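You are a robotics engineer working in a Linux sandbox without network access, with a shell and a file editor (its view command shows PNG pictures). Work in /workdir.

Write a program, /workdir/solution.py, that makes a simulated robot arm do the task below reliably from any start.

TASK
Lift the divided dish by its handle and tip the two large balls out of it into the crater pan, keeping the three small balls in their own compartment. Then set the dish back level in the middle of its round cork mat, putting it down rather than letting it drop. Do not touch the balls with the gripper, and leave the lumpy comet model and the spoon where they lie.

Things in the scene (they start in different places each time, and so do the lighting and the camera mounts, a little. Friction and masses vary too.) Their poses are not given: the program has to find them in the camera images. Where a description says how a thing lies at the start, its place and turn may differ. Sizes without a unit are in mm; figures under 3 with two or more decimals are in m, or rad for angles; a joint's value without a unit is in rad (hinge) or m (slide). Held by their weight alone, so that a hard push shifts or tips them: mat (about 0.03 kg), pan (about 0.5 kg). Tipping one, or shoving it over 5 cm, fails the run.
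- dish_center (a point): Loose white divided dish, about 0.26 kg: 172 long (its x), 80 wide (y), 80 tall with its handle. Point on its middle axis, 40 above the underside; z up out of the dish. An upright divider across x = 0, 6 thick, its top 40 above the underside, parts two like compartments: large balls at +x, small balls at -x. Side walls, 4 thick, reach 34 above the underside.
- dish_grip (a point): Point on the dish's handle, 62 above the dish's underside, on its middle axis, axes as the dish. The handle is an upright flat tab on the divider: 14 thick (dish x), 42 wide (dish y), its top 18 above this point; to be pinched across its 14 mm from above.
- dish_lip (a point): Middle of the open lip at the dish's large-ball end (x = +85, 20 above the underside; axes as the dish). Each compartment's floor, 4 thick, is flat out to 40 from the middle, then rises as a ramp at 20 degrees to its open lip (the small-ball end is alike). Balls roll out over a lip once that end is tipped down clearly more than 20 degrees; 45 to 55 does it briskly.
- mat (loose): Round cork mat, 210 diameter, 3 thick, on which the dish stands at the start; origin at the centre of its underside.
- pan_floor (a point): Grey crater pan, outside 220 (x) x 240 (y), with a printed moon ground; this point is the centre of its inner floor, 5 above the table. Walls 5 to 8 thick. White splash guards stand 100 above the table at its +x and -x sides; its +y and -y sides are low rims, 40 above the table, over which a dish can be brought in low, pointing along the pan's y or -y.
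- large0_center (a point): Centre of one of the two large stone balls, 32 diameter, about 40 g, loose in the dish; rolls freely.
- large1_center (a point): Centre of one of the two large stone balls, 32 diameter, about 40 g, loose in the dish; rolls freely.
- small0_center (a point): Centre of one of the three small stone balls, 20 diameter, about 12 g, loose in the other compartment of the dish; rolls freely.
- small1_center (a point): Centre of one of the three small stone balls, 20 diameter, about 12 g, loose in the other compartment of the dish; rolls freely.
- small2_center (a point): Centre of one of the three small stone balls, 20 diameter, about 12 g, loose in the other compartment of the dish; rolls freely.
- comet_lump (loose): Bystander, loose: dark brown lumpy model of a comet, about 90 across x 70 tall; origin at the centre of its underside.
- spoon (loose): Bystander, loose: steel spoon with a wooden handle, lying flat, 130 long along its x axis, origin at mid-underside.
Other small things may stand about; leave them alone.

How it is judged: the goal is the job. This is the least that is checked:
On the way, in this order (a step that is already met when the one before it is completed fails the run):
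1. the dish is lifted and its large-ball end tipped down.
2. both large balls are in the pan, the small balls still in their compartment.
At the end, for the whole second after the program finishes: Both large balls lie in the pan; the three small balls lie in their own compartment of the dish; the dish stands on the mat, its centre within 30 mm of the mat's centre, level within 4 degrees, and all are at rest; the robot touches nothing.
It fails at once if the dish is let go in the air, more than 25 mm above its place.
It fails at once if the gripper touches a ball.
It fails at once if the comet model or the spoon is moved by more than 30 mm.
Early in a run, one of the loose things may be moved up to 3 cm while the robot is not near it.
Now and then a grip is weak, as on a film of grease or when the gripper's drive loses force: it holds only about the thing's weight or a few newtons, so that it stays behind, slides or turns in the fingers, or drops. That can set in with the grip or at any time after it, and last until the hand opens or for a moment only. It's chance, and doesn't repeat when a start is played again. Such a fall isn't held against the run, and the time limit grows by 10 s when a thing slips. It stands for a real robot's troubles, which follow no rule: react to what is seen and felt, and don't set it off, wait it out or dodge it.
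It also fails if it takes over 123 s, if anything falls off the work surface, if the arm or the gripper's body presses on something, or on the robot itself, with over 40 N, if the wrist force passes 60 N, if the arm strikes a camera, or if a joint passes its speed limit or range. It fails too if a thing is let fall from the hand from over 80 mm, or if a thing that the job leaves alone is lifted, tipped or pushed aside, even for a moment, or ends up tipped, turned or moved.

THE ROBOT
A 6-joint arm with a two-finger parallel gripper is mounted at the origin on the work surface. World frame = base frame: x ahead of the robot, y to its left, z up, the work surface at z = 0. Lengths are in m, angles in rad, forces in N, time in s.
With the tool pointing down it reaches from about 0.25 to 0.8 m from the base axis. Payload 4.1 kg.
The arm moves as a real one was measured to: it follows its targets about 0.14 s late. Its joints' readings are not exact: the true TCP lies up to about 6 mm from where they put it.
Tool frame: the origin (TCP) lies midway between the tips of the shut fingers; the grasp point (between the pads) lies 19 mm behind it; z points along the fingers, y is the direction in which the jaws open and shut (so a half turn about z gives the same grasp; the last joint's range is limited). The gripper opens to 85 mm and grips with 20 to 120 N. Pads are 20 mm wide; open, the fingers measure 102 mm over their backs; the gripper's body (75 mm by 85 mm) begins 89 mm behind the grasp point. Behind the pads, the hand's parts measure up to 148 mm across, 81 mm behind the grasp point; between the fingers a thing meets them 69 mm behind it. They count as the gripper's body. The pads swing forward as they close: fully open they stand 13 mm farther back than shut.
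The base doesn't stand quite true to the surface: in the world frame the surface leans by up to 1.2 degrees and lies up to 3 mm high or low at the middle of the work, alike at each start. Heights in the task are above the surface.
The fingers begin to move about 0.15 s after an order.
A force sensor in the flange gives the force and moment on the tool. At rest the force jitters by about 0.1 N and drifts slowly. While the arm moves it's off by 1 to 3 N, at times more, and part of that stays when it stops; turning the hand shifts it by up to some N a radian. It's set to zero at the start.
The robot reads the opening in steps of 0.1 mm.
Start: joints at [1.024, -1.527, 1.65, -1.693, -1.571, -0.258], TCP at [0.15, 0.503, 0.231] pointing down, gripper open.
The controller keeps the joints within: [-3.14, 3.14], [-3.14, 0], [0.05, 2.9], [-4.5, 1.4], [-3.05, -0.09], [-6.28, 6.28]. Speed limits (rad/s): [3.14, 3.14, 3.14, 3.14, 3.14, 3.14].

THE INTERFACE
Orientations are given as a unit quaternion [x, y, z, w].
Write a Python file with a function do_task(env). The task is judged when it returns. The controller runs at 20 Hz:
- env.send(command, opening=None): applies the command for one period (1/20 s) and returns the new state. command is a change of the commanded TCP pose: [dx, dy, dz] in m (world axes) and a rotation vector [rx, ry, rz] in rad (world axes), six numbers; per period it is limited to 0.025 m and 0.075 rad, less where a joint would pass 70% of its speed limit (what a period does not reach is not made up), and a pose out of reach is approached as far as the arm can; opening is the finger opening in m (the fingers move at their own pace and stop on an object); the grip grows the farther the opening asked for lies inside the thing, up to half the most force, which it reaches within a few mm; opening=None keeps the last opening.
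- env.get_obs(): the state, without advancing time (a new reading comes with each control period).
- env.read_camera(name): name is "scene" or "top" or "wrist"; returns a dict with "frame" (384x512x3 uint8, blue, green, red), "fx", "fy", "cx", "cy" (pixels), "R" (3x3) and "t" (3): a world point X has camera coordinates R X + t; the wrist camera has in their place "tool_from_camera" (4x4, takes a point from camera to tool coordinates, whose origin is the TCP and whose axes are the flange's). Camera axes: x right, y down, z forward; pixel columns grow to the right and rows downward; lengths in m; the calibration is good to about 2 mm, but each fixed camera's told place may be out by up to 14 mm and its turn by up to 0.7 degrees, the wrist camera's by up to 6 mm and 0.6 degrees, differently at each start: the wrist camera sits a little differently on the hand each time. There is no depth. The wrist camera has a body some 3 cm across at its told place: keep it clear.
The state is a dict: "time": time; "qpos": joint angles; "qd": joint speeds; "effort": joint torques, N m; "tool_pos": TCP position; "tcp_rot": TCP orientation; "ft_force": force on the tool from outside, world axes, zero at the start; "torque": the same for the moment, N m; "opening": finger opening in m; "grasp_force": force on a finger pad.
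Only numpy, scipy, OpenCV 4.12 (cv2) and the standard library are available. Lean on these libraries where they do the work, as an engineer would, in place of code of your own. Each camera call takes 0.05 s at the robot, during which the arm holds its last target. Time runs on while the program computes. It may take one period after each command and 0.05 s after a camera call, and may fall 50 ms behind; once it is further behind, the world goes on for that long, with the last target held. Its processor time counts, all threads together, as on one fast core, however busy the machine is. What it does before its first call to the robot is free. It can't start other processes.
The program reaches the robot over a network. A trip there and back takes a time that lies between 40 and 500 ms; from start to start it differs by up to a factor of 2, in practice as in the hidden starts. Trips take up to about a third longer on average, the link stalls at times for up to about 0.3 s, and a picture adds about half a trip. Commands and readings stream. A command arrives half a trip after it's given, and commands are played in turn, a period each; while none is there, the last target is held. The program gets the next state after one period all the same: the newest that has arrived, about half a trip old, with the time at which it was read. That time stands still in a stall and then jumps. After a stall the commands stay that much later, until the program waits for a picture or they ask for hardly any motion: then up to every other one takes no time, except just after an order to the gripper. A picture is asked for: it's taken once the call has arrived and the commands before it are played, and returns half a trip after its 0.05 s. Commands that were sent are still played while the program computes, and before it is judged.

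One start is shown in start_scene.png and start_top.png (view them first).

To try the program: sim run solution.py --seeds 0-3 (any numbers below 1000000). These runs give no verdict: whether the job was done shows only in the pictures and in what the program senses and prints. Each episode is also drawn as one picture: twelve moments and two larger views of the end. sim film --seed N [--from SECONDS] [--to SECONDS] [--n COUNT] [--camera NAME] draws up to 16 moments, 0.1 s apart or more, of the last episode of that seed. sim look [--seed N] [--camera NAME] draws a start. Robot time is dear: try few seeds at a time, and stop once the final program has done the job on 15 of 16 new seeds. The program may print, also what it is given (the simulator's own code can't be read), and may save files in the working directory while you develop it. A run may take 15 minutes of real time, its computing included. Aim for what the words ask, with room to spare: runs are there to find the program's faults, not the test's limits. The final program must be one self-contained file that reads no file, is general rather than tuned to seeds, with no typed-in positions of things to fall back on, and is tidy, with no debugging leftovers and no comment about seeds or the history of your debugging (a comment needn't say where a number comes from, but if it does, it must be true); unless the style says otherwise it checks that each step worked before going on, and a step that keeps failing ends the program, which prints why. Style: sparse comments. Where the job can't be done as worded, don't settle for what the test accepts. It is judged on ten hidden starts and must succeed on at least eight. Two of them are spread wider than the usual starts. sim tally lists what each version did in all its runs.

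View /workdir/start_scene.png

View /workdir/start_top.png

```bash
cd /workdir; ls -la; sim --help; sim run --help; sim look --help; sim film --help; python -V; nproc
```

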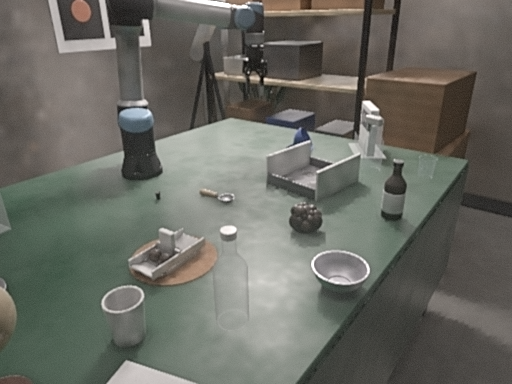

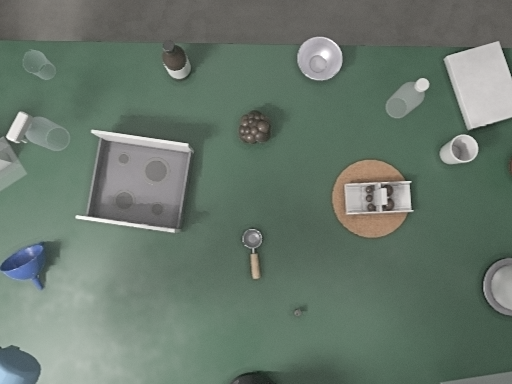

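```text
total 516
drwxr-xr-x  3 agent agent   4096 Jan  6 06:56 .
drwxr-xr-x 23 root  root    4096 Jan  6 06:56 ..
drwxr-xr-x  2 agent agent   4096 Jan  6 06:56 pics
-rw-r--r--  1 agent agent 277110 Jan  1  1970 start_scene.png
-rw-r--r--  1 agent agent 234599 Jan  1  1970 start_top.png
usage: sim [-h] {run,look,film,tally} ...

positional arguments:
  {run,look,film,tally}

options:
  -h, --help            show this help message and exit
usage: sim run [-h] [--seeds SEEDS] [--film] program

positional arguments:
  program

options:
  -h, --help     show this help message and exit
  --seeds SEEDS
  --film
usage: sim look [-h] [--seed SEED] [--camera CAMERA]

options:
  -h, --help       show this help message and exit
  --seed SEED
  --camera CAMERA
usage: sim film [-h] [--seed SEED] [--from START] [--to STOP] [--n N]
                [--camera CAMERA]

options:
  -h, --help       show this help message and exit
  --seed SEED
  --from START
  --to STOP
  --n N
  --camera CAMERA
Python 3.13.15
4
```

```bash
cd /workdir; for s in 0 1 2; do sim look --seed $s; done; sim look --seed 0 --camera top;  sim look --seed 0 --camera wrist; ls -la pics; sim tally
```

```text
picture: /workdir/pics/look_1.png
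picture: /workdir/pics/look_2.png
picture: /workdir/pics/look_3.png
picture: /workdir/pics/look_4.png
picture: /workdir/pics/look_5.png
total 1320
drwxr-xr-x 2 agent agent   4096 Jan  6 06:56 .
drwxr-xr-x 3 agent agent   4096 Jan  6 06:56 ..
-rw-r--r-- 1 agent agent 279911 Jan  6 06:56 look_1.png
-rw-r--r-- 1 agent agent 281148 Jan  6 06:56 look_2.png
-rw-r--r-- 1 agent agent 277628 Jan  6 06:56 look_3.png
-rw-r--r-- 1 agent agent 239263 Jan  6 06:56 look_4.png
-rw-r--r-- 1 agent agent 254428 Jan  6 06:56 look_5.png
no runs yet
```

```bash
cd /workdir; for s in 1 2 3 4 5 6 7 8 9 10 11; do sim look --seed $s --camera top; done >/dev/null; python -c "
import cv2,numpy as np
ims=[cv2.imread(f'pics/look_{i}.png') for i in [4]+list(range(6,17))]
cv2.imwrite('m.png',np.vstack([np.hstack(ims[i:i+3]) for i in range(0,12,3)]))
ims=[cv2.imread(f'pics/look_{i}.png') for i in [1,2,3,5]]
cv2.imwrite('m2.png',np.vstack([np.hstack(ims[i:i+2]) for i in range(0,4,2)]))
"
```

View /workdir/m.png

View /workdir/m2.png

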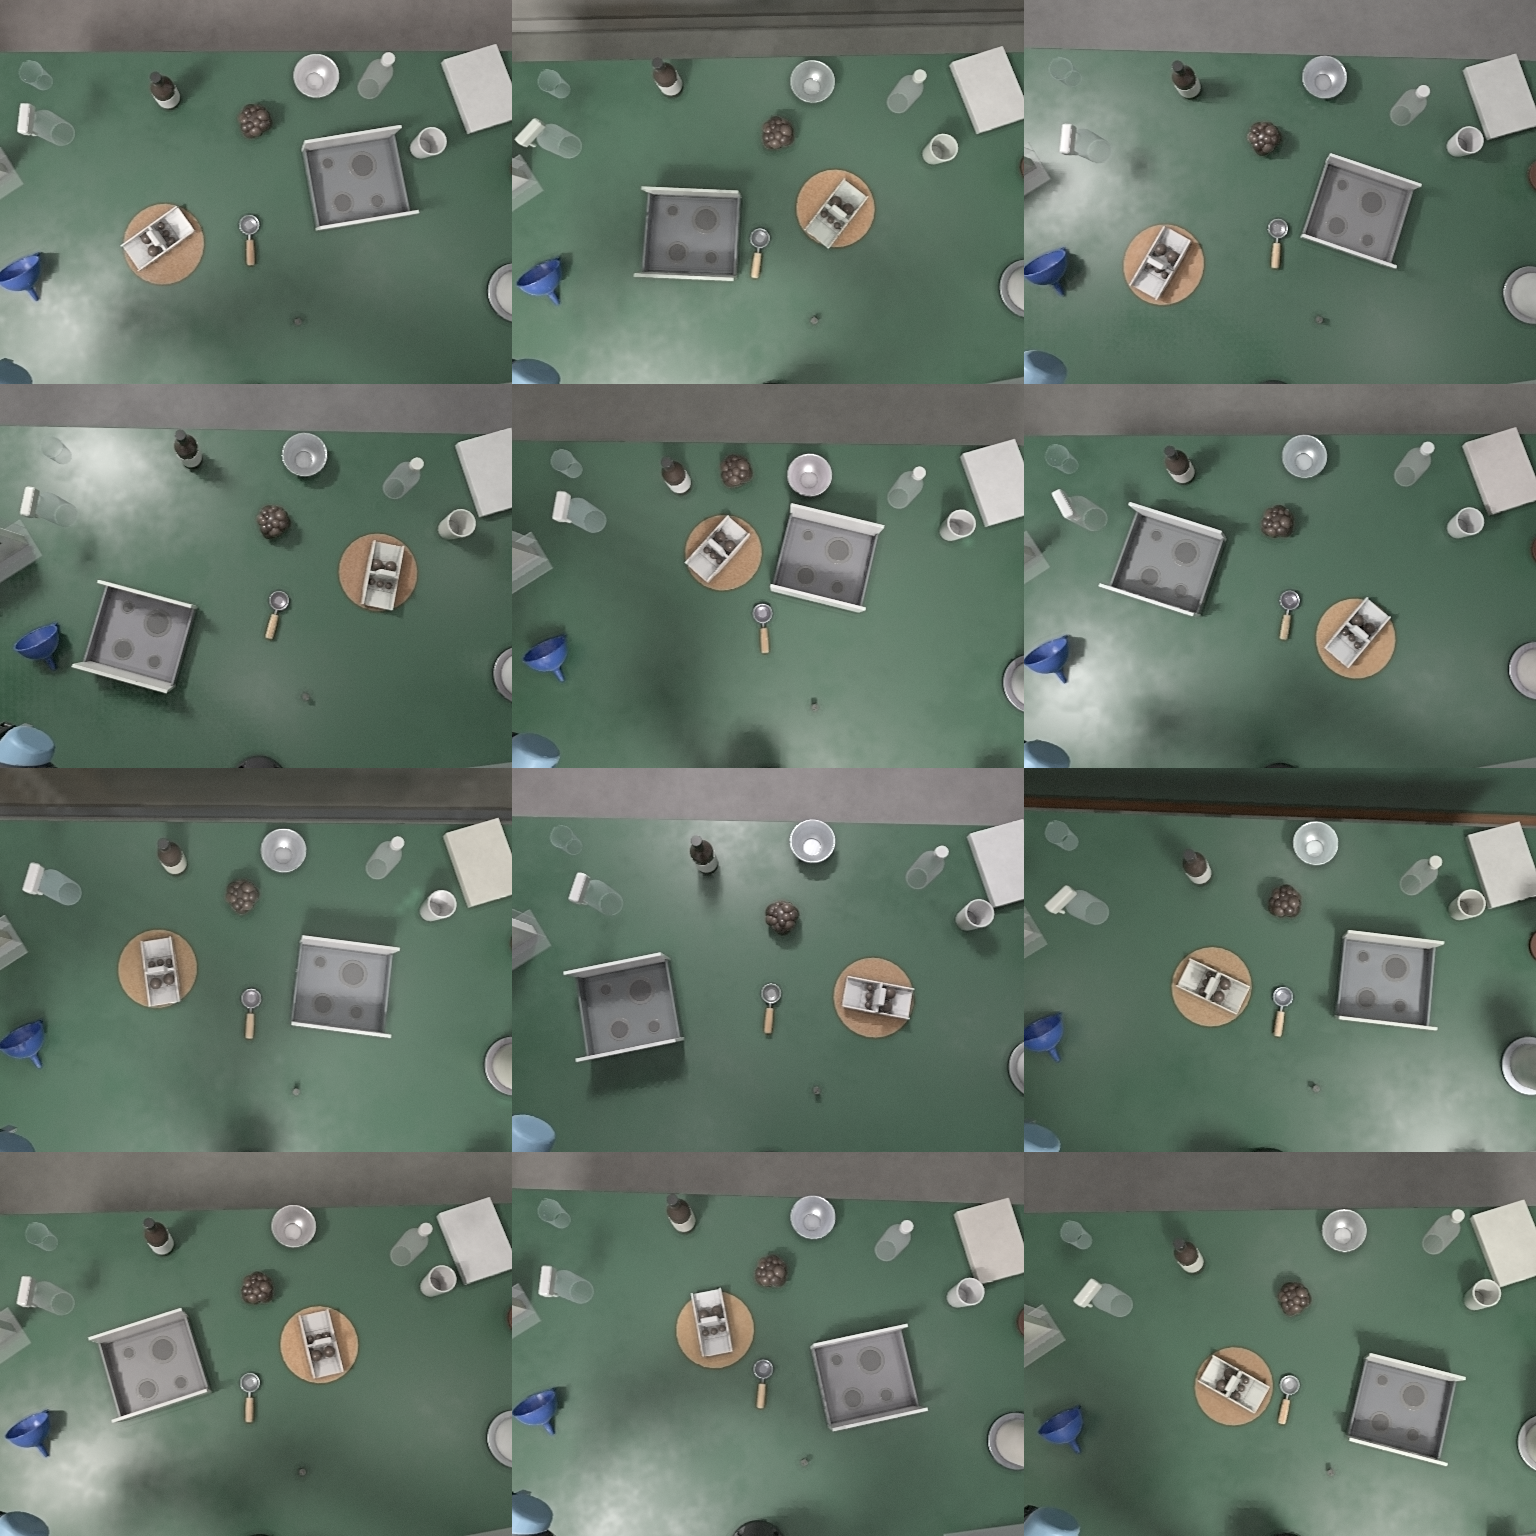

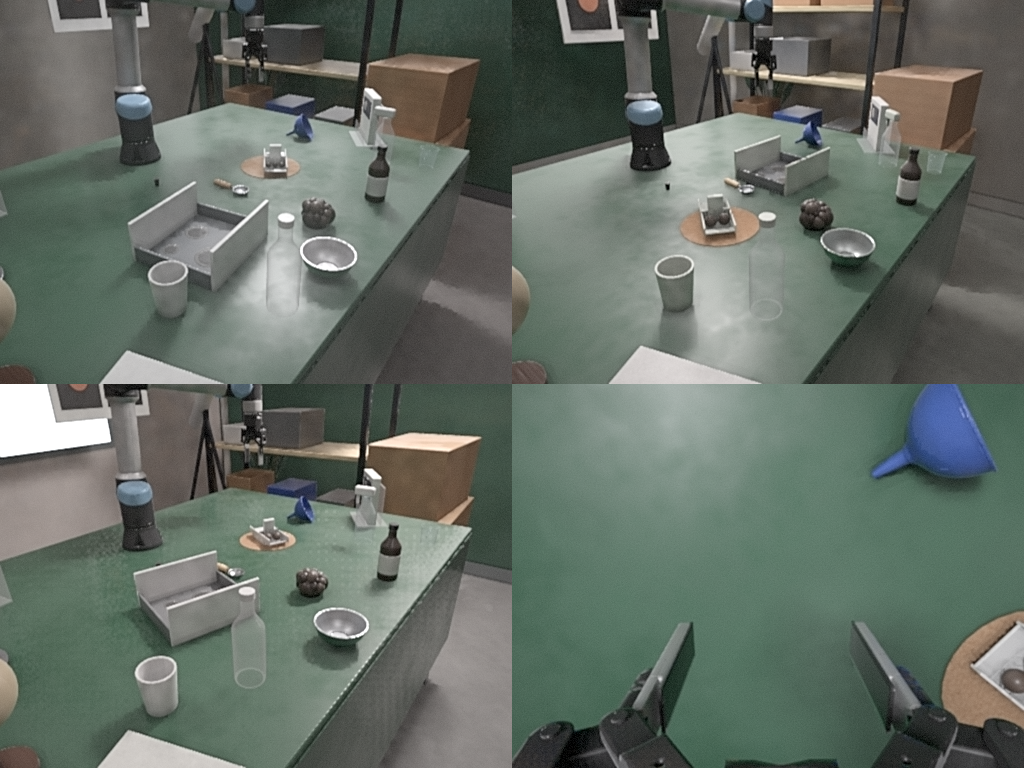

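```bash
cd /workdir; mkdir -p data; cat > probe.py <<'E'
import pickle, numpy as np, os, time
def do_task(env):
    np.set_printoptions(precision=4,suppress=True)
    o=env.get_obs(); print(o)
    d={}
    for n in ['top','scene','wrist']:
        c=env.read_camera(n); d[n]=c
        print(n,{k:v for k,v in c.items() if k!='frame'}, env.get_obs()['time'])
    for i in range(5):
        print(env.send([0]*6)['time'])
    print(os.getcwd(), dir(env))
    pickle.dump(d,open('data/probe.pkl','wb'))
E
sim run probe.py --seeds 0; ls data pics
```

```text
seed 0: ran (3.11 s)
  peaks (forces smoothed over 0.04 s; joint_speed as a share of its limit): {'wrist_N': 0.03, 'joint_speed': 0.0}
  printed:
    {'time': 0.0, 'qpos': array([ 1.0239, -1.5271,  1.6496, -1.6932, -1.5708, -0.2581]), 'qd': array([ 0.0005, -0.0004, -0.0008, -0.0006, -0.0006,  0.0002]), 'effort': array([ -0.4386, -25.0513, -22.9209,  -2.5195,  -0.0412,   0.0075]), 'tool_pos': array([0.1495, 0.5032, 0.2312]), 'tcp_rot': array([ 0.8015,  0.598 , -0.    ,  0.    ]), 'ft_force': array([0., 0., 0.]), 'torque': array([-0.    , -0.0006,  0.0003]), 'grasp_force': 0.0, 'opening': 0.085358}
    top {'fx': 456.177391735511, 'fy': 456.177391735511, 'cx': 265.1282838461469, 'cy': 192.58478847729407, 'R': array([[-0.0131, -0.9999, -0.0089],
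           [-0.995 ,  0.0139, -0.0991],
           [ 0.0992,  0.0076, -0.995 ]]), 't': array([-0.0264,  0.5669,  1.1553])} 0.3167
    scene {'fx': 387.954156034225, 'fy': 387.954156034225, 'cx': 253.53078637649048, 'cy': 185.79924995690405, 'R': array([[ 0.796 ,  0.6053, -0.0039],
           [ 0.2461, -0.3296, -0.9115],
           [-0.553 ,  0.7246, -0.4113]]), 't': array([-0.4229, -0.0745,  1.4592])} 0.8167
    wrist {'fx': 347.3228357502786, 'fy': 347.3228357502786, 'cx': 253.71857540472476, 'cy': 189.15606842298396, 'tool_from_camera': array([[ 0.0003, -0.961 , -0.2767,  0.0849],
           [ 1.    , -0.    ,  0.0014, -0.0019],
           [-0.0013, -0.2767,  0.961 , -0.1891],
           [ 0.    ,  0.    ,  0.    ,  1.    ]])} 1.2667
    1.3
    1.35
    1.425
    1.45
    1.5
    /workdir ['Unreachable', '__class__', '__delattr__', '__dict__', '__dir__', '__doc__', '__eq__', '__format__', '__ge__', '__getattribute__', '__getstate__', '__gt__', '__hash__', '__init__', '__init_subclass__', '__le__', '__lt__', '__module__', '__ne__', '__new__', '__reduce__', '__reduce_ex__', '__repr__', '__setattr__', '__sizeof__', '__str__', '__subclasshook__', '__weakref__', 'get_obs', 'read_camera', 'send']
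seed 0 drawn, picture: /workdir/pics/film_1_0.png
1 run
data:
probe.pkl

pics:
film_1_0.png
look_1.png
look_10.png
look_11.png
look_12.png
look_13.png
look_14.png
look_15.png
look_16.png
look_2.png
look_3.png
look_4.png
look_5.png
look_6.png
look_7.png
look_8.png
look_9.png
```

```bash
cd /workdir; python -c "
import cv2,numpy as np,pickle
d=pickle.load(open('data/probe.pkl','rb'))
f=d['top']['frame'];s=d['scene']['frame']
z=lambda a,k:cv2.resize(a,None,fx=k,fy=k,interpolation=cv2.INTER_CUBIC)
a=z(f[180:300,100:220],5);b=z(f[115:235,300:420],5);c=z(s[110:185,235:310],8);e=z(s[160:310,120:270],4)
cv2.imwrite('m.png',np.vstack([np.hstack([a,b]),np.hstack([c,e])]))
for n in ['top','scene']: print(-d[n]['R'].T@d[n]['t'])
"
```

View /workdir/m.png

```text
[ 0.44904371 -0.04305562  1.20554035]
[ 1.16189719 -0.82583409  0.53059363]
```

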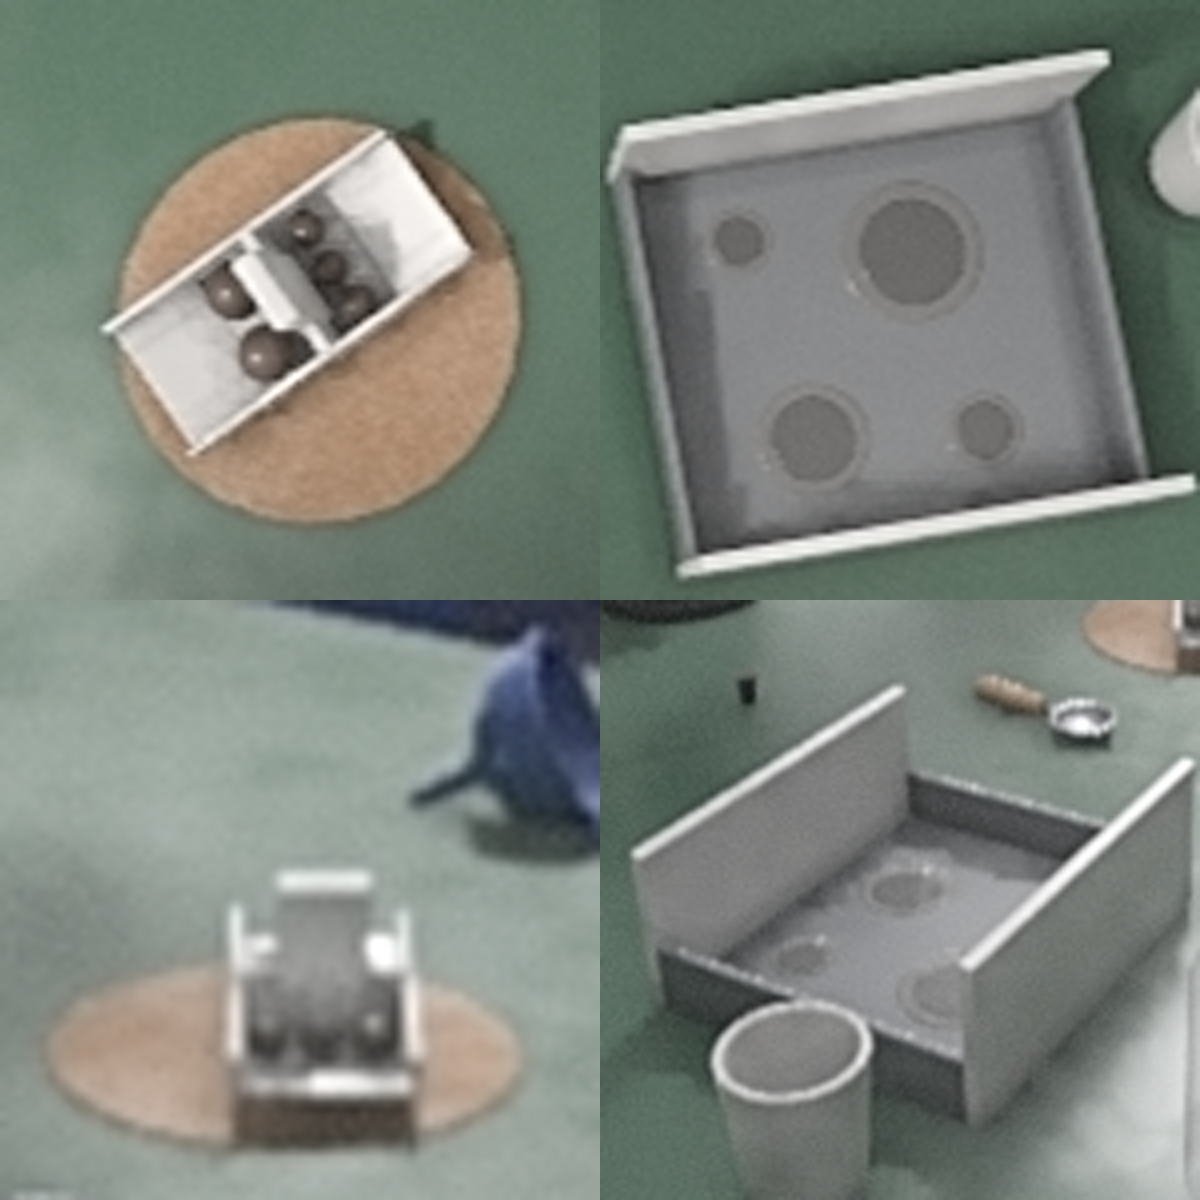

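```bash
cd /workdir; cat > gather.py <<'E'
import pickle, numpy as np, os, time, cv2, glob
from scipy.spatial.transform import Rotation as Rot
def down(yaw): return Rot.from_euler('z',yaw)*Rot.from_euler('x',np.pi)
def do_task(env):
    np.set_printoptions(precision=4,suppress=True)
    o=env.get_obs(); P=[o['tool_pos'].copy(),Rot.from_quat(o['tcp_rot'])]
    shots=[];log=[]
    def move(p,R,op=None):
        p0,R0=P; dp=np.array(p)-p0; w=(R*R0.inv()).as_rotvec()
        n=int(20*max(np.linalg.norm(dp)/0.2,np.linalg.norm(w)/0.8,0.6))
        s=(1-np.cos(np.linspace(0,np.pi,n+1)))/2
        for ds in np.diff(s): log.append(env.send(np.r_[dp*ds,w*ds],op))
        P[:]=[np.array(p),R]
        for i in range(14): log.append(env.send([0]*6))
    def shot(n):
        c=env.read_camera(n); c['obs']=env.get_obs(); c['name']=n; c['cmd']=(P[0].copy(),P[1].as_quat()); shots.append(c)
        print(n,c['obs']['time'],c['obs']['tool_pos']-P[0],(Rot.from_quat(c['obs']['tcp_rot'])*P[1].inv()).as_rotvec(),c['obs']['ft_force']); return c
    c=shot('top'); shot('scene'); shot('wrist')
    lab=cv2.cvtColor(cv2.GaussianBlur(c['frame'],(0,0),1),cv2.COLOR_BGR2LAB).astype(int)
    m=((lab[...,1]>131)&(lab[...,2]>138)&(lab[...,0]>100)).astype(np.uint8)
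    m=cv2.morphologyEx(m,cv2.MORPH_CLOSE,np.ones((35,35),np.uint8))
    n,l,st,ce=cv2.connectedComponentsWithStats(m); k=1+np.argmax(st[1:,4]); u=ce[k]
    C=-c['R'].T@c['t']; d=c['R'].T@[(u[0]-c['cx'])/c['fx'],(u[1]-c['cy'])/c['fy'],1]; M=C-d*C[2]/d[2]
    print(M)
    move([0.4,0.3,0.27],down(0.8))
    move([M[0],M[1],0.22],down(0.8)); shot('wrist')
    move([M[0],M[1],0.13],down(0.8)); shot('wrist')
    move([M[0],M[1],0.13],down(-0.8),0.045); shot('wrist'); shot('top')
    move([M[0],M[1],0.13],down(-2.3),0.014); shot('wrist')
    move([M[0],M[1],0.22],down(-1.5),0.085)
    move([0.52,-np.sign(M[1])*0.28,0.22],down(0)); shot('wrist'); shot('top')
    pickle.dump((shots,log),open('data/g%d.pkl'%len(glob.glob('data/g*.pkl')),'wb'))
E
sim run gather.py --seeds 0; sim run gather.py --seeds 7;  python -c "
import cv2,numpy as np,pickle
ims=[]
for g in (0,1):
  s,l=pickle.load(open(f'data/g{g}.pkl','rb'))
  ims+=[c['frame'] for c in s[3:9]]
cv2.imwrite('m.png',np.vstack([np.hstack(ims[i:i+3]) for i in range(0,12,3)]))
"
```

View /workdir/m.png

```text
seed 0: ran (21.34 s, 0.08 s of it while the program computed)
  peaks (forces smoothed over 0.04 s; joint_speed as a share of its limit): {'wrist_N': 1.16, 'joint_speed': 0.48}
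  printed:
    top 0.3167 [-0.  0.  0.] [0. 0. 0.] [-0.0453 -0.103   0.0001]
    scene 0.8167 [0. 0. 0.] [ 0. -0. -0.] [-0.0405 -0.2281 -0.1136]
    wrist 1.2667 [0. 0. 0.] [-0. -0. -0.] [ 0.1703  0.1077 -0.2504]
    [0.4359 0.2358 0.    ]
    wrist 5.4 [-0.  0.  0.] [0. 0. 0.] [ 1.6597 -0.4657 -0.2366]
    wrist 7.25 [-0.  0.  0.] [ 0. -0. -0.] [ 1.7897 -0.704   0.1972]
    wrist 10.4333 [-0.  0.  0.] [-0. -0. -0.] [ 2.8376 -9.2058  0.3982]
    top 10.95 [-0.  0.  0.] [-0. -0. -0.] [ 2.7653 -8.992   0.5405]
    wrist 14.0333 [0. 0. 0.] [ 0.  0. -0.] [-4.7454 -9.3928  0.4392]
    wrist 19.4583 [ 0.  0. -0.] [ 0. -0.  0.] [ 3.9925 -4.1234 -0.3127]
    top 19.9083 [ 0.  0. -0.] [ 0. -0.  0.] [ 4.0865 -4.1628 -0.502 ]
seed 0 drawn, picture: /workdir/pics/film_2_0.png
1 run
seed 7: ran (26.28 s, 0.08 s of it while the program computed)
  peaks (forces smoothed over 0.04 s; joint_speed as a share of its limit): {'wrist_N': 1.31, 'joint_speed': 0.4}
  printed:
    top 0.5417 [-0. -0. -0.] [-0. -0.  0.] [-0.0025  0.0658 -0.1682]
    scene 1.275 [-0. -0. -0.] [-0.  0.  0.] [-0.114   0.0249 -0.1033]
    wrist 2.0 [-0. -0. -0.] [-0.  0.  0.] [0.0167 0.0255 0.0137]
    [ 0.4733 -0.2556  0.    ]
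    wrist 8.7 [ 0.  0. -0.] [ 0.  0. -0.] [ 0.1158 -0.5469 -0.0669]
    wrist 10.775 [-0. -0. -0.] [ 0.  0. -0.] [ 0.192  -0.6007  0.3632]
    wrist 14.2333 [-0. -0.  0.] [ 0.  0. -0.] [-1.5094 -2.9503  0.5216]
    top 14.9417 [-0. -0.  0.] [-0. -0. -0.] [-1.5513 -2.9408  0.608 ]
    wrist 18.2917 [ 0. -0.  0.] [-0. -0. -0.] [-3.539  -0.9646  0.2451]
    wrist 24.0417 [ 0. -0. -0.] [-0.  0. -0.] [-0.6202 -2.6283 -0.6743]
    top 24.7583 [-0. -0. -0.] [-0.  0.  0.] [-0.6126 -2.5547 -0.5867]
seed 7 drawn, picture: /workdir/pics/film_3_7.png
1 run
```

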